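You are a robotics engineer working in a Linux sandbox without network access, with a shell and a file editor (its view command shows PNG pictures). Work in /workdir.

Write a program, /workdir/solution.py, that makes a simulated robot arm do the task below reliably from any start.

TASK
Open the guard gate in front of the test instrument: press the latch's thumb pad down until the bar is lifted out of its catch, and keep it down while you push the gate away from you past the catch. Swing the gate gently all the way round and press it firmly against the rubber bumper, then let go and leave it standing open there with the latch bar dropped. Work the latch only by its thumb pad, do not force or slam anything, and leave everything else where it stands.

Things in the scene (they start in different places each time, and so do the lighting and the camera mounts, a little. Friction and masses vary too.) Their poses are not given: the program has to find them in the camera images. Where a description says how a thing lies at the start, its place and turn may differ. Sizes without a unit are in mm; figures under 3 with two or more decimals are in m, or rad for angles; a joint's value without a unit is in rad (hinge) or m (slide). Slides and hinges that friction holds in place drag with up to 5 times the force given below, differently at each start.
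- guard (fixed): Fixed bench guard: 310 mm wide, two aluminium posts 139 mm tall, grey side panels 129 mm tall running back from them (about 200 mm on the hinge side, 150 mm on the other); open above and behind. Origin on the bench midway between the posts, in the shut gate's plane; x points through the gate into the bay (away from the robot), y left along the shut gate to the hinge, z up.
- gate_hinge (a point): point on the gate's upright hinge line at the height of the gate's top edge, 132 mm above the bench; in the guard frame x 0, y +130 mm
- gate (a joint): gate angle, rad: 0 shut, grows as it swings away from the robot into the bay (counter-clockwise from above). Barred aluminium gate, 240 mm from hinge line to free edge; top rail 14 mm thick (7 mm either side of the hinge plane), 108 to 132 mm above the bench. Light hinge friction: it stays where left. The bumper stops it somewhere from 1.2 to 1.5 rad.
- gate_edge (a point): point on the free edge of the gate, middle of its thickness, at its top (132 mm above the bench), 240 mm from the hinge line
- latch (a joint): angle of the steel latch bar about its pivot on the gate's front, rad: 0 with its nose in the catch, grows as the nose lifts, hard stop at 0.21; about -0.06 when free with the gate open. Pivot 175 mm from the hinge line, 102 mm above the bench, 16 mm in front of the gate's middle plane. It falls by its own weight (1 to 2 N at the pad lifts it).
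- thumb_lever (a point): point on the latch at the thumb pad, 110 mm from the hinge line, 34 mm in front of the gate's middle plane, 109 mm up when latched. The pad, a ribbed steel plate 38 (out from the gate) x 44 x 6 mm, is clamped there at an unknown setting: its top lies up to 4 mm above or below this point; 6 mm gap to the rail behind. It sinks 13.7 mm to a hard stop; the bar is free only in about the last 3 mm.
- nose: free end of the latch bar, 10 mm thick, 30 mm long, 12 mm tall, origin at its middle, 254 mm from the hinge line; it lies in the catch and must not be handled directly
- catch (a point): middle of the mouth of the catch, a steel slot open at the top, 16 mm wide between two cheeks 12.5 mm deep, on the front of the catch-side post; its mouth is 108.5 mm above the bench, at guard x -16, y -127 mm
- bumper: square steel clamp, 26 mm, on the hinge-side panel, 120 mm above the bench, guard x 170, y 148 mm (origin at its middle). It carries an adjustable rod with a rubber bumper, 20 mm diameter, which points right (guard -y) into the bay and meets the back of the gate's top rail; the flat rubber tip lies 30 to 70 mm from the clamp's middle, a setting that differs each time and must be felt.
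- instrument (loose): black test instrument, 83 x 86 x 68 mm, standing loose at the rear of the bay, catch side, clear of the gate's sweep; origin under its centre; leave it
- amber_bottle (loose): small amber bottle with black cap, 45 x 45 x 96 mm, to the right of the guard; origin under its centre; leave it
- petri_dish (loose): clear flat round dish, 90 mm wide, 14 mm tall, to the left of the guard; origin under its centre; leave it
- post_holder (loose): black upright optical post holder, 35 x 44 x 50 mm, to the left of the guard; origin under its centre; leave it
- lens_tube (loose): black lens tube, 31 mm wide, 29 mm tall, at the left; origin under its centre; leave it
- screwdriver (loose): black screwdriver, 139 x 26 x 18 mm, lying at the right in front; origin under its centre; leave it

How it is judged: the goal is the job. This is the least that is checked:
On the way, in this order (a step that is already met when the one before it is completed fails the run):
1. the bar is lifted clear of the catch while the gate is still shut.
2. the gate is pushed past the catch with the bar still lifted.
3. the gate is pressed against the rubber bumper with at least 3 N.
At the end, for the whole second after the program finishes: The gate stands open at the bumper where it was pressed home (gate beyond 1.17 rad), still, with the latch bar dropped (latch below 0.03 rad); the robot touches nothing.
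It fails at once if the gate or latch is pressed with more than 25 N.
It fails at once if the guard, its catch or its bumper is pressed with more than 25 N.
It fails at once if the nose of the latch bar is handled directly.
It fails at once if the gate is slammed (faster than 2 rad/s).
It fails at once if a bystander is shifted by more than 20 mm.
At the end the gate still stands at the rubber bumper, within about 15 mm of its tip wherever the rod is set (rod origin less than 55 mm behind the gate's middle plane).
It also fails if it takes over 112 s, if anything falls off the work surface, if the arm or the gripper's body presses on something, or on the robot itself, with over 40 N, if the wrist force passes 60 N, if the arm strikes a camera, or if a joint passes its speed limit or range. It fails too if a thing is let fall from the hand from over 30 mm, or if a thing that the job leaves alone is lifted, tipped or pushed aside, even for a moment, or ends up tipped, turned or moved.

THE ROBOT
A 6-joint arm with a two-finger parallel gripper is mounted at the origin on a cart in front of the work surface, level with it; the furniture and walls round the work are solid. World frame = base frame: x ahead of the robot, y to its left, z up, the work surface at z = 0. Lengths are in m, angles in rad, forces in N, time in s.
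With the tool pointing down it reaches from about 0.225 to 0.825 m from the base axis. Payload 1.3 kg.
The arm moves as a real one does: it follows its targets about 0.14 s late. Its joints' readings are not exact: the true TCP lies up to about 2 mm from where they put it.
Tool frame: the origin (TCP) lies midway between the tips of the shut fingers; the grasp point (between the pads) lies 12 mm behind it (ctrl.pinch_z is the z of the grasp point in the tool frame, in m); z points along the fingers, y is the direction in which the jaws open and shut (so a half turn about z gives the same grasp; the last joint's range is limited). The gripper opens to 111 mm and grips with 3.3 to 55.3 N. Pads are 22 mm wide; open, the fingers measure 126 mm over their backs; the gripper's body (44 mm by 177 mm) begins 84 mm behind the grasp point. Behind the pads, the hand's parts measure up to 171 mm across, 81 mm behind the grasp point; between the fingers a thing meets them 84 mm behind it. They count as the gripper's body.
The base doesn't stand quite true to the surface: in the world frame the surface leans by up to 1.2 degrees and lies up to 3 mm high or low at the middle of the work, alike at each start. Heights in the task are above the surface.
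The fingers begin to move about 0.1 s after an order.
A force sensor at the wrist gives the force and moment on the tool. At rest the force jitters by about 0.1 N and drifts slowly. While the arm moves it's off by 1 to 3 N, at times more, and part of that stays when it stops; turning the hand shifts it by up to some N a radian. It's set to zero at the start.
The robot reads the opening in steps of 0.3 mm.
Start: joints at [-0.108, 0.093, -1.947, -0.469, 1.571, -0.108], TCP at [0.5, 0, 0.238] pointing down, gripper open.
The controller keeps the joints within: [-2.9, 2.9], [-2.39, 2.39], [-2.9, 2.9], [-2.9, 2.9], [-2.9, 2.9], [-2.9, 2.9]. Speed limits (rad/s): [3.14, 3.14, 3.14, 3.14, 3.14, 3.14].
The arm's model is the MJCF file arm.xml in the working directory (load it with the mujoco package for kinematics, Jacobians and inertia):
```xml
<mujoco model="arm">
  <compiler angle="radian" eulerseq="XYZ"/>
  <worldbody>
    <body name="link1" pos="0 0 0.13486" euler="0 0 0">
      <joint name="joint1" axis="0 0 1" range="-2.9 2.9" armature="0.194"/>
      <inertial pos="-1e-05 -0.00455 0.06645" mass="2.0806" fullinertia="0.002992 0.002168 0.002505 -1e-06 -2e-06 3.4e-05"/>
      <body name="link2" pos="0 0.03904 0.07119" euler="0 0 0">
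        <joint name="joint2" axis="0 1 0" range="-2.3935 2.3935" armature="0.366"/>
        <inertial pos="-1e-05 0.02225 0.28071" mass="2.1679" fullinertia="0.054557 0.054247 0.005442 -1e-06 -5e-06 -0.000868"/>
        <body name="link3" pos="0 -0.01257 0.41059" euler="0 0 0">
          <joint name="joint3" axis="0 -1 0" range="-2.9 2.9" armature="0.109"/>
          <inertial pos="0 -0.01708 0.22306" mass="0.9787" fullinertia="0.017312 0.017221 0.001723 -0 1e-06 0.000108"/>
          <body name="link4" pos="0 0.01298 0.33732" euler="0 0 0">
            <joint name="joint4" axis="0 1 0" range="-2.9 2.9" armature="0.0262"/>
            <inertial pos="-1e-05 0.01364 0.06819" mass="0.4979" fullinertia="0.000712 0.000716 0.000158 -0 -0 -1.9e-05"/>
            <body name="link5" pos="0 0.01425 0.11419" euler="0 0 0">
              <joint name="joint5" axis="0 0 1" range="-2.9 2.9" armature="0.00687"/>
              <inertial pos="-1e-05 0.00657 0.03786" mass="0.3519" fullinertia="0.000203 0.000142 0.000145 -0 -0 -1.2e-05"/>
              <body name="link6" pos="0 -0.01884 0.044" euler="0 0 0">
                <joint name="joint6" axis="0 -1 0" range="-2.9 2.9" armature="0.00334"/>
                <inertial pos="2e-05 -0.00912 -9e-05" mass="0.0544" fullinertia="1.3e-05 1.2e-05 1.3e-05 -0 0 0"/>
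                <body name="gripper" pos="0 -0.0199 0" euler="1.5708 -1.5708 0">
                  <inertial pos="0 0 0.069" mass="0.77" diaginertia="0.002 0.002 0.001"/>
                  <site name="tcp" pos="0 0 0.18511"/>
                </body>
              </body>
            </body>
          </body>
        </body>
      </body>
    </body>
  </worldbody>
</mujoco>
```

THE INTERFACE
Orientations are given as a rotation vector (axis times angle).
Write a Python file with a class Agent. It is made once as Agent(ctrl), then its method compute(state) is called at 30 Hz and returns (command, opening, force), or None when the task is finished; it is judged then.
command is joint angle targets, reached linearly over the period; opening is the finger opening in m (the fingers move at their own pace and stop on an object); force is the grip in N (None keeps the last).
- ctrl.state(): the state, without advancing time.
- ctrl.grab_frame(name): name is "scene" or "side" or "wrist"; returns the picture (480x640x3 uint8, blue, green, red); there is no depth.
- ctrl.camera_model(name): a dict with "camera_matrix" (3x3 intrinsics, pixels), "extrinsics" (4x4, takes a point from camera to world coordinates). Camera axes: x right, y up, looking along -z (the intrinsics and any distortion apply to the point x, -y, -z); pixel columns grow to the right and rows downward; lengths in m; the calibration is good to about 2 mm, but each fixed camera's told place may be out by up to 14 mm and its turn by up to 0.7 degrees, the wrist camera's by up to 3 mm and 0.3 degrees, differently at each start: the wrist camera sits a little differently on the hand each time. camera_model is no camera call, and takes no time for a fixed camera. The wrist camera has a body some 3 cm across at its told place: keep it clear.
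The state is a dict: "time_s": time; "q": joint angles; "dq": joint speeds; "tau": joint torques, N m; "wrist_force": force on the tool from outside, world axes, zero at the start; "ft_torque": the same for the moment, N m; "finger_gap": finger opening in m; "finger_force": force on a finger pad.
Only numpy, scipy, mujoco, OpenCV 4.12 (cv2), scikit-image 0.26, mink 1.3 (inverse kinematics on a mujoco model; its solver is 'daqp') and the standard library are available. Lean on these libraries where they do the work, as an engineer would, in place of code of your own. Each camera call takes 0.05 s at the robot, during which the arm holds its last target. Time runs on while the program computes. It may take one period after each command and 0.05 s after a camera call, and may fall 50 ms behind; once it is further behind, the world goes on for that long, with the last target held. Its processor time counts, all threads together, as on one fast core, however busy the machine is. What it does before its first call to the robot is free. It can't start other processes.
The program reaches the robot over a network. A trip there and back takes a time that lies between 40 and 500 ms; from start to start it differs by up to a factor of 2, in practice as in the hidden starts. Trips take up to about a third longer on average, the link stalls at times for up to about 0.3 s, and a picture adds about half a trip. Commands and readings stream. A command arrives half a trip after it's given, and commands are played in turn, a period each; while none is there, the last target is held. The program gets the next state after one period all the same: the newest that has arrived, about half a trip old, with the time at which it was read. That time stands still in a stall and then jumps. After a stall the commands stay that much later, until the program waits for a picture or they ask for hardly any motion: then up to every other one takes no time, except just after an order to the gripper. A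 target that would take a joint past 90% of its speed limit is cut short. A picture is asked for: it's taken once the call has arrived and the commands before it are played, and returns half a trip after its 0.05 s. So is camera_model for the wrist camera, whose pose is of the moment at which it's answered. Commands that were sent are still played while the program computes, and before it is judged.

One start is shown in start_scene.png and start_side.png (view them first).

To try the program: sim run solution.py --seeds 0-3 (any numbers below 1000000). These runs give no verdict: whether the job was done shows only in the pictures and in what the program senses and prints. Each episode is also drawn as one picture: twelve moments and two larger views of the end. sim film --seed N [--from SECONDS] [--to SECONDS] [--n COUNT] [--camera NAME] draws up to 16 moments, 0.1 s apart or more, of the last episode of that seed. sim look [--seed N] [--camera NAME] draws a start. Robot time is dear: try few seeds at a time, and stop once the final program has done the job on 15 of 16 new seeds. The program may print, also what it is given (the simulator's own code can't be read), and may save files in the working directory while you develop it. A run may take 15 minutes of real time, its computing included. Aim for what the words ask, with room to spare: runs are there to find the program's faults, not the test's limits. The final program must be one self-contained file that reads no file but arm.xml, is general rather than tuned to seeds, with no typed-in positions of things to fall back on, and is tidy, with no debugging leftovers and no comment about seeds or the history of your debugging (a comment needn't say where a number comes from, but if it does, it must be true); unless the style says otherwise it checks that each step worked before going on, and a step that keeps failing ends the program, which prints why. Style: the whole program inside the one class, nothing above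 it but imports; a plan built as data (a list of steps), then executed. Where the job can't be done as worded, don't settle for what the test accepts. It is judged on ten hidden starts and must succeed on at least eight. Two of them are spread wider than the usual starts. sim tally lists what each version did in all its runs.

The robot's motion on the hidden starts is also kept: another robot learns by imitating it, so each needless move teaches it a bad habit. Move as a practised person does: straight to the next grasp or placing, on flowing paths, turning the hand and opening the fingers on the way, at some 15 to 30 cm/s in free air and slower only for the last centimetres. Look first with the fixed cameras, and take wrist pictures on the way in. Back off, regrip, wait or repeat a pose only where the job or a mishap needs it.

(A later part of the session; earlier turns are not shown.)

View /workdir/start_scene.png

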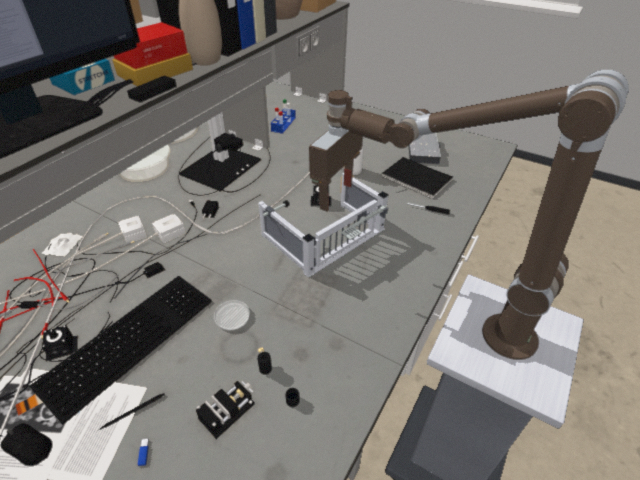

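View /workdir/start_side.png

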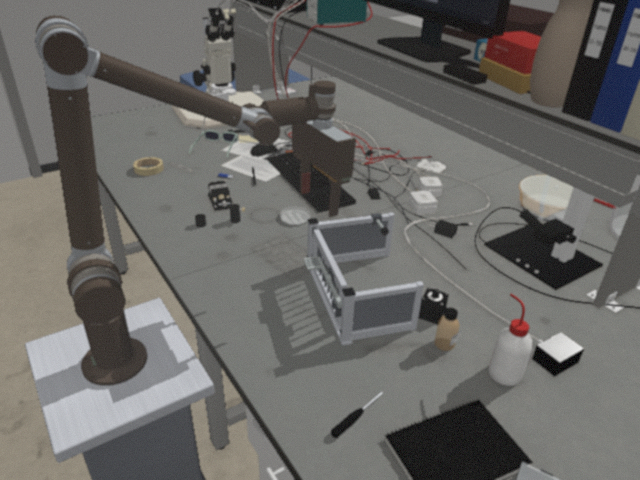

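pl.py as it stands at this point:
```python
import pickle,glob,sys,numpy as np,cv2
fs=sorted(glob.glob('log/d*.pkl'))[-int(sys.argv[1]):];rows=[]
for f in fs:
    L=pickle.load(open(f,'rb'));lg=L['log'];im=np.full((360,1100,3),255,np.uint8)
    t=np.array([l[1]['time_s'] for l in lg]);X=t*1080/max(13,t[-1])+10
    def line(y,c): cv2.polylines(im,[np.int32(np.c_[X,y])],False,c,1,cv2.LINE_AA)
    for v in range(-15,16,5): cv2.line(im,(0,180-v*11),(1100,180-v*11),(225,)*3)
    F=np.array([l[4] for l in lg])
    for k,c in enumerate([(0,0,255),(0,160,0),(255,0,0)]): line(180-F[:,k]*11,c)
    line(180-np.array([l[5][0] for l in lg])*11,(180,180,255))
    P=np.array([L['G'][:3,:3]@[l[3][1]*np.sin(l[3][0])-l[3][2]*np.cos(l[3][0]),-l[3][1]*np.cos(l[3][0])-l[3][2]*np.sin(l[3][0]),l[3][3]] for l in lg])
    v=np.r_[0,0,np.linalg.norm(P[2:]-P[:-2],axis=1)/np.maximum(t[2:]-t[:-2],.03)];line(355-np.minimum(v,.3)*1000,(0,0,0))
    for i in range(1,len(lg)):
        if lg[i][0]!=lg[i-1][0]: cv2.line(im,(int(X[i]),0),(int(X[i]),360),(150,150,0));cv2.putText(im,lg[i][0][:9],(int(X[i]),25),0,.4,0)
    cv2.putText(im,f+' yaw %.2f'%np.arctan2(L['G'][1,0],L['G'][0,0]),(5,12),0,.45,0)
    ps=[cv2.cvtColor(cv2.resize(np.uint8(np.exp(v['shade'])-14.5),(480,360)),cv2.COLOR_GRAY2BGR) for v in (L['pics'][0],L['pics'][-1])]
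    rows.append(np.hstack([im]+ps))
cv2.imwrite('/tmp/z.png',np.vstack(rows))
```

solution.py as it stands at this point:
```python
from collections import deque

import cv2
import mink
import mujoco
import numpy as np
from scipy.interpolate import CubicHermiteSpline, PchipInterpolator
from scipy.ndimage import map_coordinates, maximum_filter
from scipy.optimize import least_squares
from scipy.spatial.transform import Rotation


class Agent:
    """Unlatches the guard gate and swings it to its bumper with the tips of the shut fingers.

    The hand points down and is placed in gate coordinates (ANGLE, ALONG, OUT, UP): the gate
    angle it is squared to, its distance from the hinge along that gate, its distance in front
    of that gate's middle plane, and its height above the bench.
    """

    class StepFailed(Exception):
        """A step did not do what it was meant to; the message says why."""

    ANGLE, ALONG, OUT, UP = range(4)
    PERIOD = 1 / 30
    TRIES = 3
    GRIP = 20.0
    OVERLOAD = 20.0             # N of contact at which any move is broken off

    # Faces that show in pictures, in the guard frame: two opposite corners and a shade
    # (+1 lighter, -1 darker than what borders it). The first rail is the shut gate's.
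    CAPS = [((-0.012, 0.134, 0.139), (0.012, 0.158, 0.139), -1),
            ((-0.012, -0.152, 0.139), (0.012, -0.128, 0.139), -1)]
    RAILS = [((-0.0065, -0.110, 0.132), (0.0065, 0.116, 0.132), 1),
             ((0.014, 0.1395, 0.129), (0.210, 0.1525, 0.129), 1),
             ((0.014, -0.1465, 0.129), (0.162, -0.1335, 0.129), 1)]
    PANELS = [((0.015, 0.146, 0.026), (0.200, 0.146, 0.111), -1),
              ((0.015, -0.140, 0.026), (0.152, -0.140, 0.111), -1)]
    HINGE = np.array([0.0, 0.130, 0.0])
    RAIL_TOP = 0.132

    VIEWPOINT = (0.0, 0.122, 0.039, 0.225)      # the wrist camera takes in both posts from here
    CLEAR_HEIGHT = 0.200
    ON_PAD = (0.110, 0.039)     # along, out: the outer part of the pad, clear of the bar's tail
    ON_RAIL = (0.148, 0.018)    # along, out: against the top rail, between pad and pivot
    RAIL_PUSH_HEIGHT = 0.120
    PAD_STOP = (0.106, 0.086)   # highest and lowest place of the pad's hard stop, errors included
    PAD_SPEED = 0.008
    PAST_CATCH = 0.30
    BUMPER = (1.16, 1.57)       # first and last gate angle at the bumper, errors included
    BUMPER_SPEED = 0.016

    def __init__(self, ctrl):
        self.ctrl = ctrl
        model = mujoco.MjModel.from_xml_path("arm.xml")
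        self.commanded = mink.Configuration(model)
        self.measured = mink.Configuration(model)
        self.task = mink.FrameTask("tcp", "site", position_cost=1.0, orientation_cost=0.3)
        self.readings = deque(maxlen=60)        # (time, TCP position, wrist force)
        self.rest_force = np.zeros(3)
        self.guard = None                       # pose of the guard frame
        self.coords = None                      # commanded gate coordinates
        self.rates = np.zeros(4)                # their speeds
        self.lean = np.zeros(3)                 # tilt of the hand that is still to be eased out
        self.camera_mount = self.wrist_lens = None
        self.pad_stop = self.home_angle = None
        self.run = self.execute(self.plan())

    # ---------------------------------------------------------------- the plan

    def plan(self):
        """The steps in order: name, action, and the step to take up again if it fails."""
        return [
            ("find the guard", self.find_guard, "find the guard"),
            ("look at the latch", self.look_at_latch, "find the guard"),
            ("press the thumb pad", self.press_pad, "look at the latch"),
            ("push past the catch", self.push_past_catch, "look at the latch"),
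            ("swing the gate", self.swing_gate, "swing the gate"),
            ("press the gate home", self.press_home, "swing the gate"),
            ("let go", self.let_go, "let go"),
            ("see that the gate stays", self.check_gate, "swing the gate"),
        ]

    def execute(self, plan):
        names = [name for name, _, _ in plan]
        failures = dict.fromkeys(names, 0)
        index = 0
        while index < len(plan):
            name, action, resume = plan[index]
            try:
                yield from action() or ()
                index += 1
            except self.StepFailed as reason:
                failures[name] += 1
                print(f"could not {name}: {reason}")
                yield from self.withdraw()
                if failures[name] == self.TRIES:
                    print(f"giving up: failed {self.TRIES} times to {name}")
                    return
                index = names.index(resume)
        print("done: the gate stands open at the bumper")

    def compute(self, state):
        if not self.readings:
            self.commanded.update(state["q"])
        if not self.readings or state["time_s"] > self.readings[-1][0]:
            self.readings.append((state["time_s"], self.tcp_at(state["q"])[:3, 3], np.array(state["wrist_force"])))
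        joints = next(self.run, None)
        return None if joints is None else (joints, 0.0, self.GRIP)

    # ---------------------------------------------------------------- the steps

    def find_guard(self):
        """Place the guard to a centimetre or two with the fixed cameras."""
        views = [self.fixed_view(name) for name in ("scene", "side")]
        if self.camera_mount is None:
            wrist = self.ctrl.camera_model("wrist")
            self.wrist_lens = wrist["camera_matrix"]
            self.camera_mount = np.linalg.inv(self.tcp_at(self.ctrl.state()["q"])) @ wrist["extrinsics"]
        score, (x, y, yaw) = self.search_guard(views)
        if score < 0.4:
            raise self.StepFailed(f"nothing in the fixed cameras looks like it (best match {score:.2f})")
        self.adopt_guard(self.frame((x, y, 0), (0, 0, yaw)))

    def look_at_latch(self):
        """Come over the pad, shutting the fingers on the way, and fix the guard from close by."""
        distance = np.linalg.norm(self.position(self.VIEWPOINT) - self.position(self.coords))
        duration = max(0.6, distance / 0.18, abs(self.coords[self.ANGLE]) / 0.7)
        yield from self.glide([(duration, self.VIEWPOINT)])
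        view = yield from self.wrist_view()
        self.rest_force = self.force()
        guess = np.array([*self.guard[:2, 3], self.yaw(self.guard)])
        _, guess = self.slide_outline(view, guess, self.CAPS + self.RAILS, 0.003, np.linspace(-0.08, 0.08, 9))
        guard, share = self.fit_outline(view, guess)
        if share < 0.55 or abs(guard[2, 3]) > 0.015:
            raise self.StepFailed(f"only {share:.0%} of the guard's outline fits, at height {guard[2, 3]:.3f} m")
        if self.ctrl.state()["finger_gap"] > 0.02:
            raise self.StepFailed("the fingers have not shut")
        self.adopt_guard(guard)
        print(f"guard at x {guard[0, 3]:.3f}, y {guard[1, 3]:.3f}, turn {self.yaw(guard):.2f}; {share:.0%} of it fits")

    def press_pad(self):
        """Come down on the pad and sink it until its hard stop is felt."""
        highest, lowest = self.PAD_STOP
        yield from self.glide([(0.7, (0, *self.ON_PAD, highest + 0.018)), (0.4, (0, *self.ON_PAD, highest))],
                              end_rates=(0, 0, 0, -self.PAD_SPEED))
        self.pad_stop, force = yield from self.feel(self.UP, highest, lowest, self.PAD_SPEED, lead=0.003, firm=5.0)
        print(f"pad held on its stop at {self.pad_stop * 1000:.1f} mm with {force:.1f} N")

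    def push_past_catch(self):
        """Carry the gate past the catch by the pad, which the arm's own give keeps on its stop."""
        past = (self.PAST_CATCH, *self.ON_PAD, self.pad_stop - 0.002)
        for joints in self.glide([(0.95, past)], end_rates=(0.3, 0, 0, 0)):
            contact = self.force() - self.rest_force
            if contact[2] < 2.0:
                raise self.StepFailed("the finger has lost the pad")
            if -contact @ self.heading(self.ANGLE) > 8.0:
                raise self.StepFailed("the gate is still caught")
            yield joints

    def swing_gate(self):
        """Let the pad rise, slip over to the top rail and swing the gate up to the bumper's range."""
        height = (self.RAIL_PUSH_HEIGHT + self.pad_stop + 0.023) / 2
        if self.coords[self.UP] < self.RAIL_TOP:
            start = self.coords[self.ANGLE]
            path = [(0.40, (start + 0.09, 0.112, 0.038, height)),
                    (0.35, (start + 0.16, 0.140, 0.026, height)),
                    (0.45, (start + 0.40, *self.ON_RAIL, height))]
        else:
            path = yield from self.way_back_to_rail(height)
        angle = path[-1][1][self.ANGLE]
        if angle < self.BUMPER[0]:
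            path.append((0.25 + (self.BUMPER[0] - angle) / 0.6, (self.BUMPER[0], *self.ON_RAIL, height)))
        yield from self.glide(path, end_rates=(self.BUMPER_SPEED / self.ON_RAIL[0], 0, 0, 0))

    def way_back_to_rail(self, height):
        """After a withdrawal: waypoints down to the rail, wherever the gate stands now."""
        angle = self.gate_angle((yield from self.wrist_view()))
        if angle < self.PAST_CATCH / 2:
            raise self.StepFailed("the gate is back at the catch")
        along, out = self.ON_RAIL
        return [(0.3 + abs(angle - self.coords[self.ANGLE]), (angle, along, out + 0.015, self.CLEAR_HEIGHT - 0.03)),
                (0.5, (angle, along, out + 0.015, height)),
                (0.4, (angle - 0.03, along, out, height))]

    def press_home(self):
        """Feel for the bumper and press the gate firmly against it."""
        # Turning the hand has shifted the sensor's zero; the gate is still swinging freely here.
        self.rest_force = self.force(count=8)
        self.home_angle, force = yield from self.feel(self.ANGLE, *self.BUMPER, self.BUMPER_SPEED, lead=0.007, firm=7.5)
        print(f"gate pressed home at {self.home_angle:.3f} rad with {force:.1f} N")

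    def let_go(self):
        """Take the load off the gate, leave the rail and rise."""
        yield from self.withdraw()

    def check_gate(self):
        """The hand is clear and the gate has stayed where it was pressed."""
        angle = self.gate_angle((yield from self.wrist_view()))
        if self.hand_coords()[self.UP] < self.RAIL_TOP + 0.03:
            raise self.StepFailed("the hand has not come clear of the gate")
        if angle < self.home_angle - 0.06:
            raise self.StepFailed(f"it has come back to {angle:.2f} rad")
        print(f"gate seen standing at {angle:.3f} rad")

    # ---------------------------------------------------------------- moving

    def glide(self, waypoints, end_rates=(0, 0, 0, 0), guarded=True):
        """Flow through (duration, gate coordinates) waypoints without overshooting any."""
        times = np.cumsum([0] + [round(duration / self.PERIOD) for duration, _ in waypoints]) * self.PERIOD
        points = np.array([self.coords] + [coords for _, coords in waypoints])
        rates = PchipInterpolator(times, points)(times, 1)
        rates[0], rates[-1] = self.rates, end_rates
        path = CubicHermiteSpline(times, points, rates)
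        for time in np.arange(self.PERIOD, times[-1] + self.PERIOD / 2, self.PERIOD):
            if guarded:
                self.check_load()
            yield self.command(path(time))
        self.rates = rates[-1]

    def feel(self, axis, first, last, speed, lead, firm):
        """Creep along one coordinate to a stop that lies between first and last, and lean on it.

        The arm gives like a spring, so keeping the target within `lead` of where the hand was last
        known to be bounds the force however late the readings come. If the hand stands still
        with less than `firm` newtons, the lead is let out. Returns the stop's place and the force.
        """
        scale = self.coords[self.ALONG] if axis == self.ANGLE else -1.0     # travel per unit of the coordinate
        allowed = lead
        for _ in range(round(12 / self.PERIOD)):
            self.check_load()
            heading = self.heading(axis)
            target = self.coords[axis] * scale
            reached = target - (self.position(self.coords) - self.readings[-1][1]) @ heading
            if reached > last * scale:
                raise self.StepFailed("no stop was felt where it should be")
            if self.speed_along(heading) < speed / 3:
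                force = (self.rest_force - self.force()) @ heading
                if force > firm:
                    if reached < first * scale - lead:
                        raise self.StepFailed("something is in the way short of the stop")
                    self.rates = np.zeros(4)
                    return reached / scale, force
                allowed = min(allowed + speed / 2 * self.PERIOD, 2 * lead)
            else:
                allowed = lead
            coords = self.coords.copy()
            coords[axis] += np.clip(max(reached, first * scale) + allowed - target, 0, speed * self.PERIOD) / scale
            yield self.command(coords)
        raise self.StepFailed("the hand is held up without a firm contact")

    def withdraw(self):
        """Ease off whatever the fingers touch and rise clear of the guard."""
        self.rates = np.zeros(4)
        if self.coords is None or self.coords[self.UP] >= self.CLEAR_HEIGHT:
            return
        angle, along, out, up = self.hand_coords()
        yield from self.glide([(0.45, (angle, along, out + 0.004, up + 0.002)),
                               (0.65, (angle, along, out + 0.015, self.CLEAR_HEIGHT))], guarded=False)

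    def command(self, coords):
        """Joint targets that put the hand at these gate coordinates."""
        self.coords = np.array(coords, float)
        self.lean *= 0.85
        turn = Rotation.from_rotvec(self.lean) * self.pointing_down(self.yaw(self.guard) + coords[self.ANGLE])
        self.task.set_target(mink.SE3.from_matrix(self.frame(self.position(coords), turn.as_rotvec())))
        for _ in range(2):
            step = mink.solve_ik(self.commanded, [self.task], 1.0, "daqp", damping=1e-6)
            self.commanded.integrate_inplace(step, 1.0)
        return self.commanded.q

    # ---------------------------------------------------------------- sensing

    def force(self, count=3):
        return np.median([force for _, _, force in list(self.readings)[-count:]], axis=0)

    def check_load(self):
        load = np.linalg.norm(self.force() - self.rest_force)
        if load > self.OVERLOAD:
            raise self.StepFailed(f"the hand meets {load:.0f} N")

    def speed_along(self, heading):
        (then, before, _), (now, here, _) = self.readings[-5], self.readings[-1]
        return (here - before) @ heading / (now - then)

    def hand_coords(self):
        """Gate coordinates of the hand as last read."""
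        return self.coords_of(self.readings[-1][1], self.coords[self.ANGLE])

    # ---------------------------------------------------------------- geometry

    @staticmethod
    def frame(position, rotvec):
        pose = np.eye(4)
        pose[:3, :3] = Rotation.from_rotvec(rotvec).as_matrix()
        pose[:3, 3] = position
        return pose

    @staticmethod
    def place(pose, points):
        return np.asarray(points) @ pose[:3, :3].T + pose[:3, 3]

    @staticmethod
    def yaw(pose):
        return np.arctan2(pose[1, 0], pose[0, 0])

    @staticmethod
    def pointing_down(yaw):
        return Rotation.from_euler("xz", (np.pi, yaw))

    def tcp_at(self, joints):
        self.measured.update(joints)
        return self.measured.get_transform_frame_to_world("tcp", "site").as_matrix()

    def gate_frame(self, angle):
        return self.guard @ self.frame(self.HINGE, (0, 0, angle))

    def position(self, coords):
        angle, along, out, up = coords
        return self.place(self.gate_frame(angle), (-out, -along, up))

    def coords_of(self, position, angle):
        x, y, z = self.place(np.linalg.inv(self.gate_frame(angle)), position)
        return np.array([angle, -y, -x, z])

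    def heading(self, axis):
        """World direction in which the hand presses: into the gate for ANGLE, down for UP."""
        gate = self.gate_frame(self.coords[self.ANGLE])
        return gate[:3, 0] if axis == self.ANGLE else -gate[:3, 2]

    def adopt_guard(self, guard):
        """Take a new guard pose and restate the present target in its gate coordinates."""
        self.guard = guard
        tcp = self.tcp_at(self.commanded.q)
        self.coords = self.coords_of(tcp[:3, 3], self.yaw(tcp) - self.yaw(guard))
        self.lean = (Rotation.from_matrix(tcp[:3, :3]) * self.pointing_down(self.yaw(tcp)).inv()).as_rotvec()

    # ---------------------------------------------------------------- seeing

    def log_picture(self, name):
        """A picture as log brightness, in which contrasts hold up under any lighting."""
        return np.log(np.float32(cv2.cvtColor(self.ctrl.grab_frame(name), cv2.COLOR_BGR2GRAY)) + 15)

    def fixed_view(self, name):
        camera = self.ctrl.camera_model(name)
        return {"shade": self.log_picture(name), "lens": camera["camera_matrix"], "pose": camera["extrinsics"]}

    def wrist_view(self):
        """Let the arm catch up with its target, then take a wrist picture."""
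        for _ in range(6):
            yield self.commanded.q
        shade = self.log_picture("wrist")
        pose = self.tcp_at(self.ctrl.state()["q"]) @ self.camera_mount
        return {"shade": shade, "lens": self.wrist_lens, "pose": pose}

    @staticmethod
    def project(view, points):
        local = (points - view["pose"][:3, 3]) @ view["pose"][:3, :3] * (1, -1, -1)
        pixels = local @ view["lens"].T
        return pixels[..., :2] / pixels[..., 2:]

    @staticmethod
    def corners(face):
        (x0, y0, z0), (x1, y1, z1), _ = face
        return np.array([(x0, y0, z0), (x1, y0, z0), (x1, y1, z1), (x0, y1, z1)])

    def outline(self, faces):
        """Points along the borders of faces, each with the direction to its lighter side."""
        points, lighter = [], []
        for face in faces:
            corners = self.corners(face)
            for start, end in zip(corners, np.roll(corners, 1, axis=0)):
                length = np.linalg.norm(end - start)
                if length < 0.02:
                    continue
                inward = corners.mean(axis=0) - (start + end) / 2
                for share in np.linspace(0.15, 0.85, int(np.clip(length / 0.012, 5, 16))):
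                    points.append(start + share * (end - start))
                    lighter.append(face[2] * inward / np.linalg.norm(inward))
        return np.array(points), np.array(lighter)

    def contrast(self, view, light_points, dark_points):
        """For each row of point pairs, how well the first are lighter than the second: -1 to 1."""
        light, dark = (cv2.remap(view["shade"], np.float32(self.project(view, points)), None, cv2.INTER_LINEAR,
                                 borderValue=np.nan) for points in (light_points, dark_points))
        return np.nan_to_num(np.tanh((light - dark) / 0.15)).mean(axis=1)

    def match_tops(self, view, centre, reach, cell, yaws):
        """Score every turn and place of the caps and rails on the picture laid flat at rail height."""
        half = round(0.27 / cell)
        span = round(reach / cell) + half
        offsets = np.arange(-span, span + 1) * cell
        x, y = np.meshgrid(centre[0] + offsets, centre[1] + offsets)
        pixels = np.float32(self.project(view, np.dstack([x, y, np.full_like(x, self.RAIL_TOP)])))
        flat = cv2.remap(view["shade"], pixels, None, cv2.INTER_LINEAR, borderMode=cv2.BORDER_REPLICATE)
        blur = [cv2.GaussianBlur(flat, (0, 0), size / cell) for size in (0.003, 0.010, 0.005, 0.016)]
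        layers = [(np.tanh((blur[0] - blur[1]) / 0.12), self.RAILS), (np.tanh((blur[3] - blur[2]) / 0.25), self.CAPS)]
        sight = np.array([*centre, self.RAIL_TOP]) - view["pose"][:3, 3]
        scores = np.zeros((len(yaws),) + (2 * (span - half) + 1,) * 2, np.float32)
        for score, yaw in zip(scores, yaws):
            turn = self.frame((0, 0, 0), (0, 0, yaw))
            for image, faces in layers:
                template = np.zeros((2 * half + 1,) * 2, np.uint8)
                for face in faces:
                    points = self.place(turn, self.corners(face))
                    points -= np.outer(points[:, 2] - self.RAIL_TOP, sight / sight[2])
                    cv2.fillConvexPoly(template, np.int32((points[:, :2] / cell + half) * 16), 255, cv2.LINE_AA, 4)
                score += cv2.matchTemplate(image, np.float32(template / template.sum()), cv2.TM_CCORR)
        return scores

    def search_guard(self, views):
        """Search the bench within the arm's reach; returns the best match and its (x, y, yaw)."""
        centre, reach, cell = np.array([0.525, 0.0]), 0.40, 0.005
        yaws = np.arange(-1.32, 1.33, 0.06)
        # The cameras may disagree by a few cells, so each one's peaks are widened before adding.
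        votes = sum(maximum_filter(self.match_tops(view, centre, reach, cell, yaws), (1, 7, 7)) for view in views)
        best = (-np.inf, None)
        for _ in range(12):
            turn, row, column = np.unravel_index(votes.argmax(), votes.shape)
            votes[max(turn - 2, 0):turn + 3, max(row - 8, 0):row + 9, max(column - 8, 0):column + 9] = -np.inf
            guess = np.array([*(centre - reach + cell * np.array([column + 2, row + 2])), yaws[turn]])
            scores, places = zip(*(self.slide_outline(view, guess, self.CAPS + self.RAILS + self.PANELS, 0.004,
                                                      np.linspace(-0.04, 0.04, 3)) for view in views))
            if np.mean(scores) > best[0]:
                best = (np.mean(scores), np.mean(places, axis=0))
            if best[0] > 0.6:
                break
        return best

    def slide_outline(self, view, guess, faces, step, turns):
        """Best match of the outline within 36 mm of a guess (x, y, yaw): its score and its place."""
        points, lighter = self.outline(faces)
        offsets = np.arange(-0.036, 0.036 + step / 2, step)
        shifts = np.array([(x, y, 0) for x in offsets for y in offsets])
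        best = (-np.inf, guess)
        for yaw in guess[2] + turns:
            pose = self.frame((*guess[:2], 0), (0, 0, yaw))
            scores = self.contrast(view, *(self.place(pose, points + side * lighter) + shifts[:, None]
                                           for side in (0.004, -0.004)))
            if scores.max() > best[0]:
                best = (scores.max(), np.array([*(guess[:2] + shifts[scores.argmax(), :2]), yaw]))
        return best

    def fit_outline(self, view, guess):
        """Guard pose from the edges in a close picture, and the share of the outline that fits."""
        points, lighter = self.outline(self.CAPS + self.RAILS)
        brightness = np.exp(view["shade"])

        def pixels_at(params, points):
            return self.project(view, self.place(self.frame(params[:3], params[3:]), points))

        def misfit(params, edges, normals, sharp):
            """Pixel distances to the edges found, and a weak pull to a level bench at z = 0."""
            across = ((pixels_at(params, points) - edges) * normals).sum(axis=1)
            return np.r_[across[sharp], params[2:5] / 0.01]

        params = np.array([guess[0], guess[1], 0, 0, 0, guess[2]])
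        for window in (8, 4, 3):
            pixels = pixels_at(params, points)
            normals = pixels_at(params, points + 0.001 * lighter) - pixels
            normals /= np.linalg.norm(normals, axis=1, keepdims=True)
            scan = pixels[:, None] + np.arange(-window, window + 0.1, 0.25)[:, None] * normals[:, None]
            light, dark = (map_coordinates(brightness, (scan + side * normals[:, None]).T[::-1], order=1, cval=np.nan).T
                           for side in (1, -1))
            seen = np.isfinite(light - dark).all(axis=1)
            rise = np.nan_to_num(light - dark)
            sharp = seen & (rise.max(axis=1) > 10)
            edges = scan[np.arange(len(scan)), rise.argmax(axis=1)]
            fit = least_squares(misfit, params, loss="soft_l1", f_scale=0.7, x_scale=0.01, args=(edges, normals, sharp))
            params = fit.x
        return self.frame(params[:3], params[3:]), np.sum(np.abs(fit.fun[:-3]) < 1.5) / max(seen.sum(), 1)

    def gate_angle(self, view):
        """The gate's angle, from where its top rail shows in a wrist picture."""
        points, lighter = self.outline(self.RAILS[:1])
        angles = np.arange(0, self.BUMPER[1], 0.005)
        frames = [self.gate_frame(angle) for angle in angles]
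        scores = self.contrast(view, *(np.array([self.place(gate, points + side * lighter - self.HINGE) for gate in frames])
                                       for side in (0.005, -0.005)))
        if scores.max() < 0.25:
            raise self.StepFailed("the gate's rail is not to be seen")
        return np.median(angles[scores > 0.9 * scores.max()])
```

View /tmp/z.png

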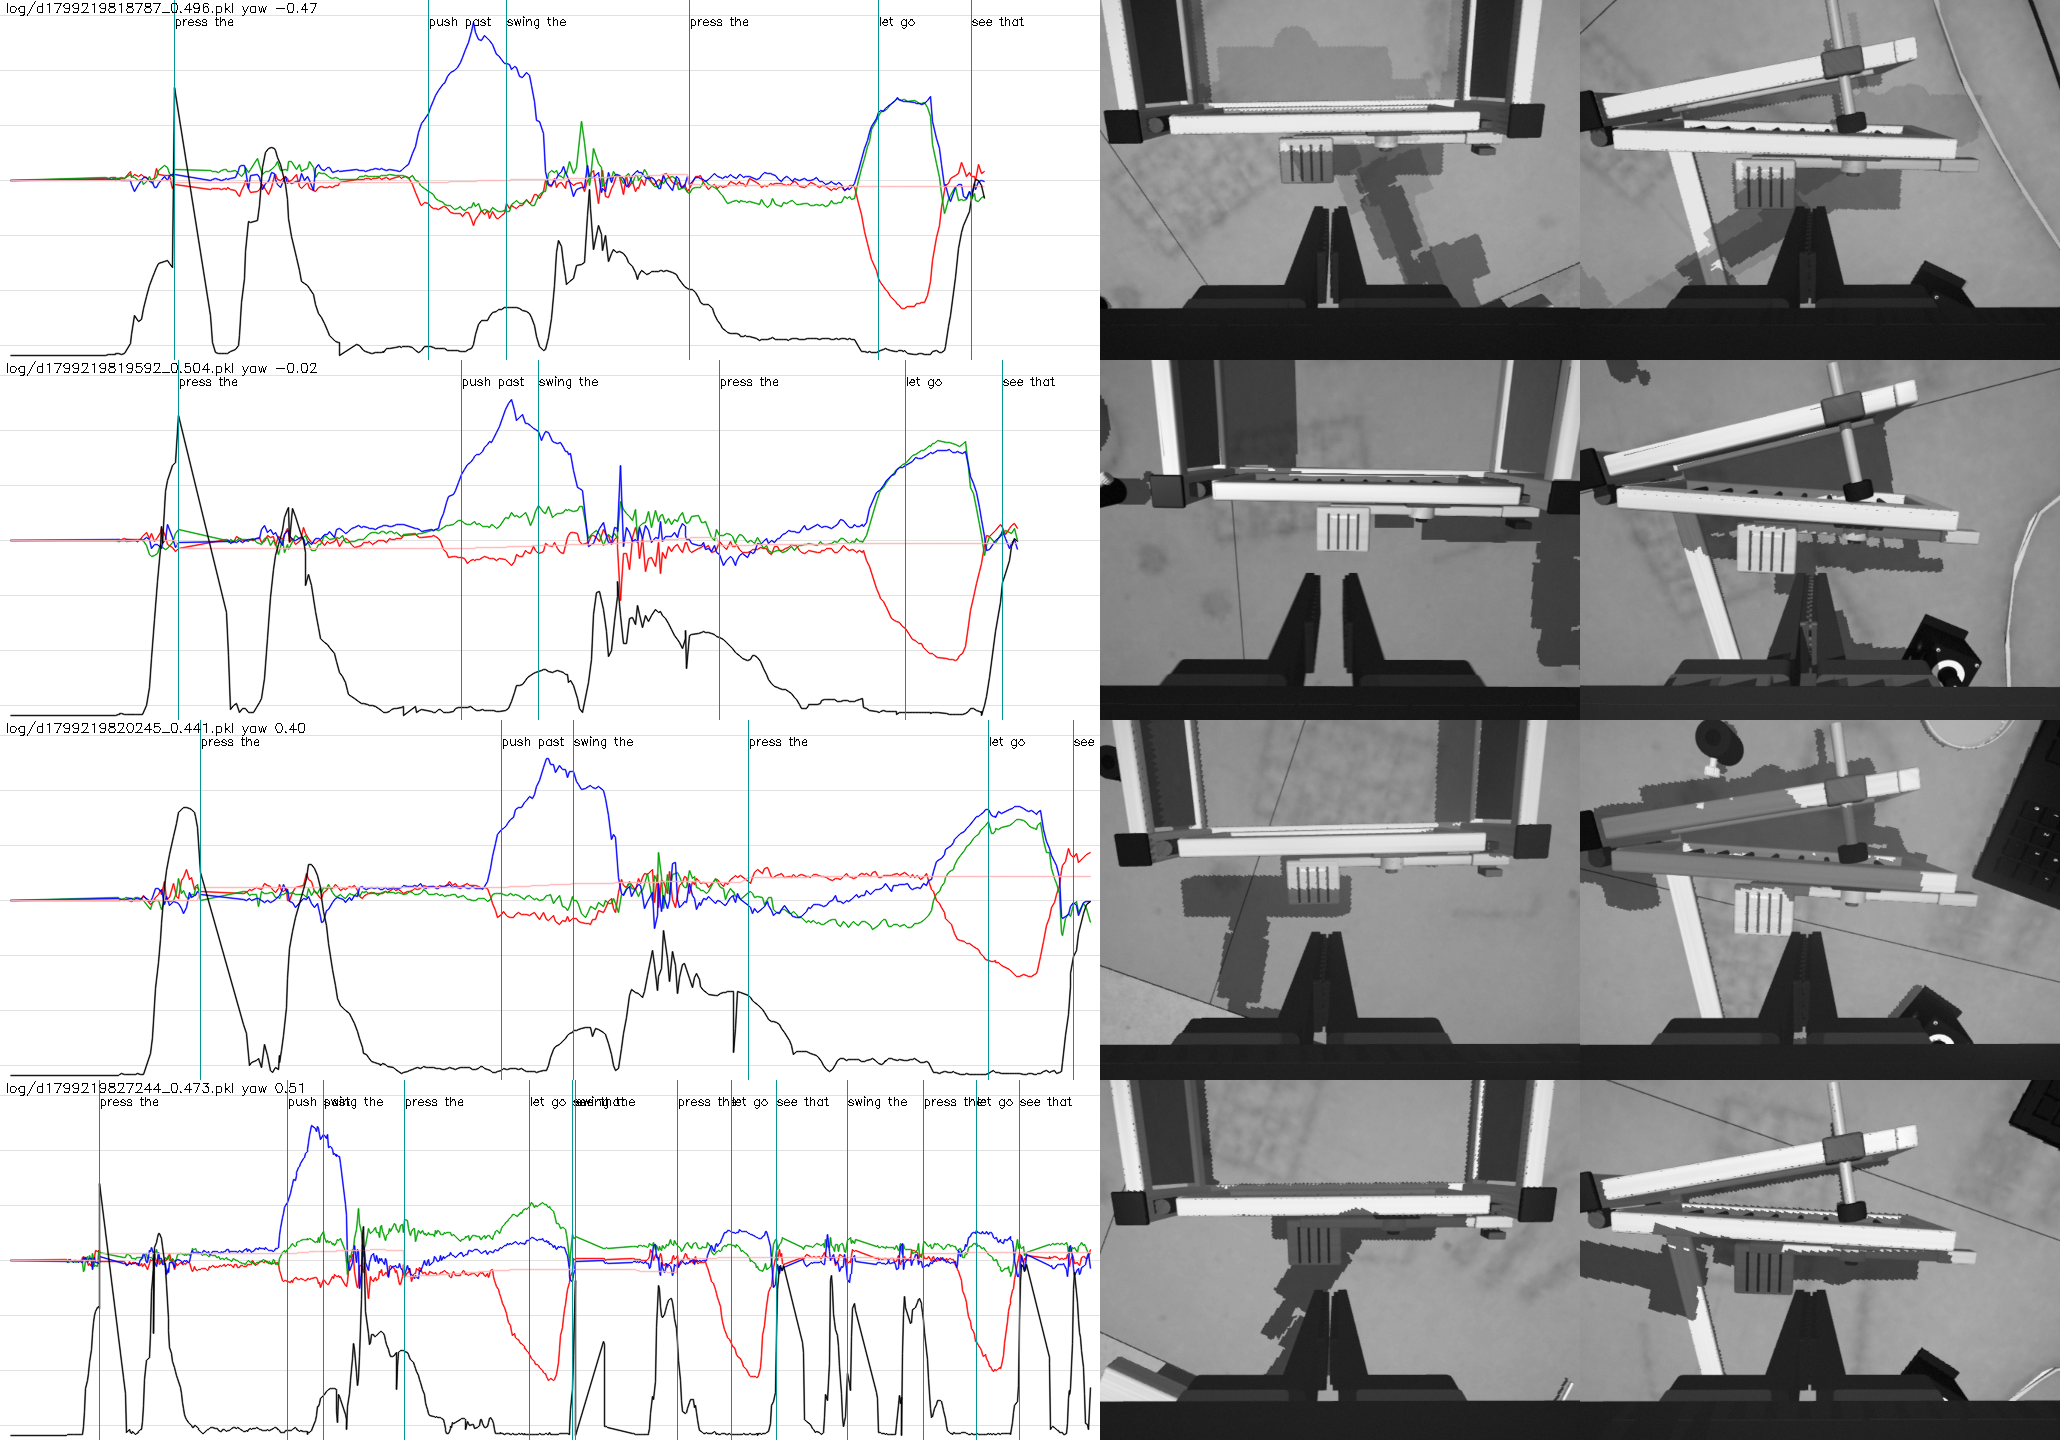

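```bash
cd /workdir; python - <<'E'
s=open('solution.py').read()
def R(a,b):
    global s
    assert s.count(a)==1,a
    s=s.replace(a,b)
R('''        if not self.readings or state["time_s"] > self.readings[-1][0]:
            self.readings.append((state["time_s"], self.tcp_at(state["q"])[:3, 3], np.array(state["wrist_force"])))
        joints''','''        self.record(state)
        joints''')
R('''    def force(self, count=3):''','''    def record(self, state):
        if not self.readings or state["time_s"] > self.readings[-1][0]:
            self.readings.append((state["time_s"], self.tcp_at(state["q"])[:3, 3], np.array(state["wrist_force"])))

    def force(self, count=3):''')
R('''        for _ in range(6):
            yield self.commanded.q
        shade = self.log_picture("wrist")
        pose = self.tcp_at(self.ctrl.state()["q"]) @ self.camera_mount
        return {"shade": shade, "lens": self.wrist_lens, "pose": pose}''','''        for _ in range(7):
            yield self.commanded.q
        shade = self.log_picture("wrist")
        state = self.ctrl.state()
        self.record(state)
        return {"shade": shade, "lens": self.wrist_lens, "pose": self.tcp_at(state["q"]) @ self.camera_mount}''')
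R("self.rest_force = self.force()\n","self.rest_force = self.force(count=1)\n")
R('''        if self.ctrl.state()["finger_gap"] > 0.02:
            raise self.StepFailed("the fingers have not shut")
''','')
R('''        self.pad_stop, force = yield from self.feel(self.UP, highest, lowest, self.PAD_SPEED, lead=0.003, firm=5.0)
''','''        if self.ctrl.state()["finger_gap"] > 0.003:
            raise self.StepFailed("the fingers have not shut")
        self.pad_stop, force = yield from self.feel(self.UP, highest, lowest, self.PAD_SPEED, lead=0.0028, firm=4.5)
''')
R("PAD_STOP = (0.106, 0.086)","PAD_STOP = (0.104, 0.085)")
R("max(0.6, distance","max(0.7, distance")
R("self.pad_stop - 0.002)","self.pad_stop - 0.0012)")
R("contact[2] < 2.0","contact[2] < 1.0")
R('''(0.35, (start + 0.16, 0.140, 0.026, height)),
                    (0.45, (start + 0.40, *self.ON_RAIL, height))]''','''(0.45, (start + 0.14, 0.143, 0.022, height)),
                    (0.30, (start + 0.23, *self.ON_RAIL, height))]''')
R("lead=0.007, firm=7.5","lead=0.006, firm=6.5")
R("BUMPER_SPEED = 0.016","BUMPER_SPEED = 0.015")
R("first * scale - lead:","first * scale - 0.006:")
R('''        yield from self.withdraw()

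    def check_gate(self):
        """The hand is clear and the gate has stayed where it was pressed."""
        angle = self.gate_angle((yield from self.wrist_view()))
        if self.hand_coords()[self.UP] < self.RAIL_TOP + 0.03:''','''        yield from self.withdraw()

    def check_gate(self):
        """The hand is clear and the gate has stayed where it was pressed."""
        angle = self.gate_angle((yield from self.wrist_view()))
        if self.hand_coords()[self.UP] < self.RAIL_TOP + 0.01:''')
open('solution.py','w').write(s)
E
cat solution.py tail.py > dev.py; sim run dev.py --seeds 12-15; python pl.py 4
```

View /tmp/z.png

```text
seed 12: ran (16.44 s, 0.36 s of it while the program computed)
  peaks (forces smoothed over 0.04 s; joint_speed as a share of its limit): {'wrist_N': 14.05, 'joint_speed': 0.24}
  printed:
    guard at x 0.472, y 0.102, turn 0.10; 100% of it fits
    pad held on its stop at 95.2 mm with 4.9 N
    gate pressed home at 1.392 rad with 6.6 N
    gate seen standing at 1.415 rad
    done: the gate stands open at the bumper
seed 13: ran (15.84 s, 0.35 s of it while the program computed)
  peaks (forces smoothed over 0.04 s; joint_speed as a share of its limit): {'wrist_N': 13.44, 'joint_speed': 0.24}
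  printed:
    guard at x 0.474, y -0.059, turn 0.16; 94% of it fits
    pad held on its stop at 93.0 mm with 5.5 N
    gate pressed home at 1.219 rad with 6.6 N
    gate seen standing at 1.245 rad
    done: the gate stands open at the bumper
seed 14: ran (13.56 s, 0.36 s of it while the program computed)
  peaks (forces smoothed over 0.04 s; joint_speed as a share of its limit): {'wrist_N': 13.89, 'joint_speed': 0.24}
  printed:
    guard at x 0.471, y 0.079, turn 0.04; 86% of it fits
    pad held on its stop at 99.1 mm with 4.7 N
    gate pressed home at 1.321 rad with 6.9 N
    gate seen standing at 1.340 rad
    done: the gate stands open at the bumper
seed 15: ran (15.32 s, 0.36 s of it while the program computed)
  peaks (forces smoothed over 0.04 s; joint_speed as a share of its limit): {'wrist_N': 13.82, 'joint_speed': 0.35}
  printed:
    guard at x 0.504, y 0.020, turn -0.44; 100% of it fits
    pad held on its stop at 95.5 mm with 5.4 N
    gate pressed home at 1.384 rad with 7.1 N
    gate seen standing at 1.410 rad
    done: the gate stands open at the bumper
seed 12 drawn, picture: /workdir/pics/film_21_12.png
seed 13 drawn, picture: /workdir/pics/film_21_13.png
seed 14 drawn, picture: /workdir/pics/film_21_14.png
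seed 15 drawn, picture: /workdir/pics/film_21_15.png
4 run
```

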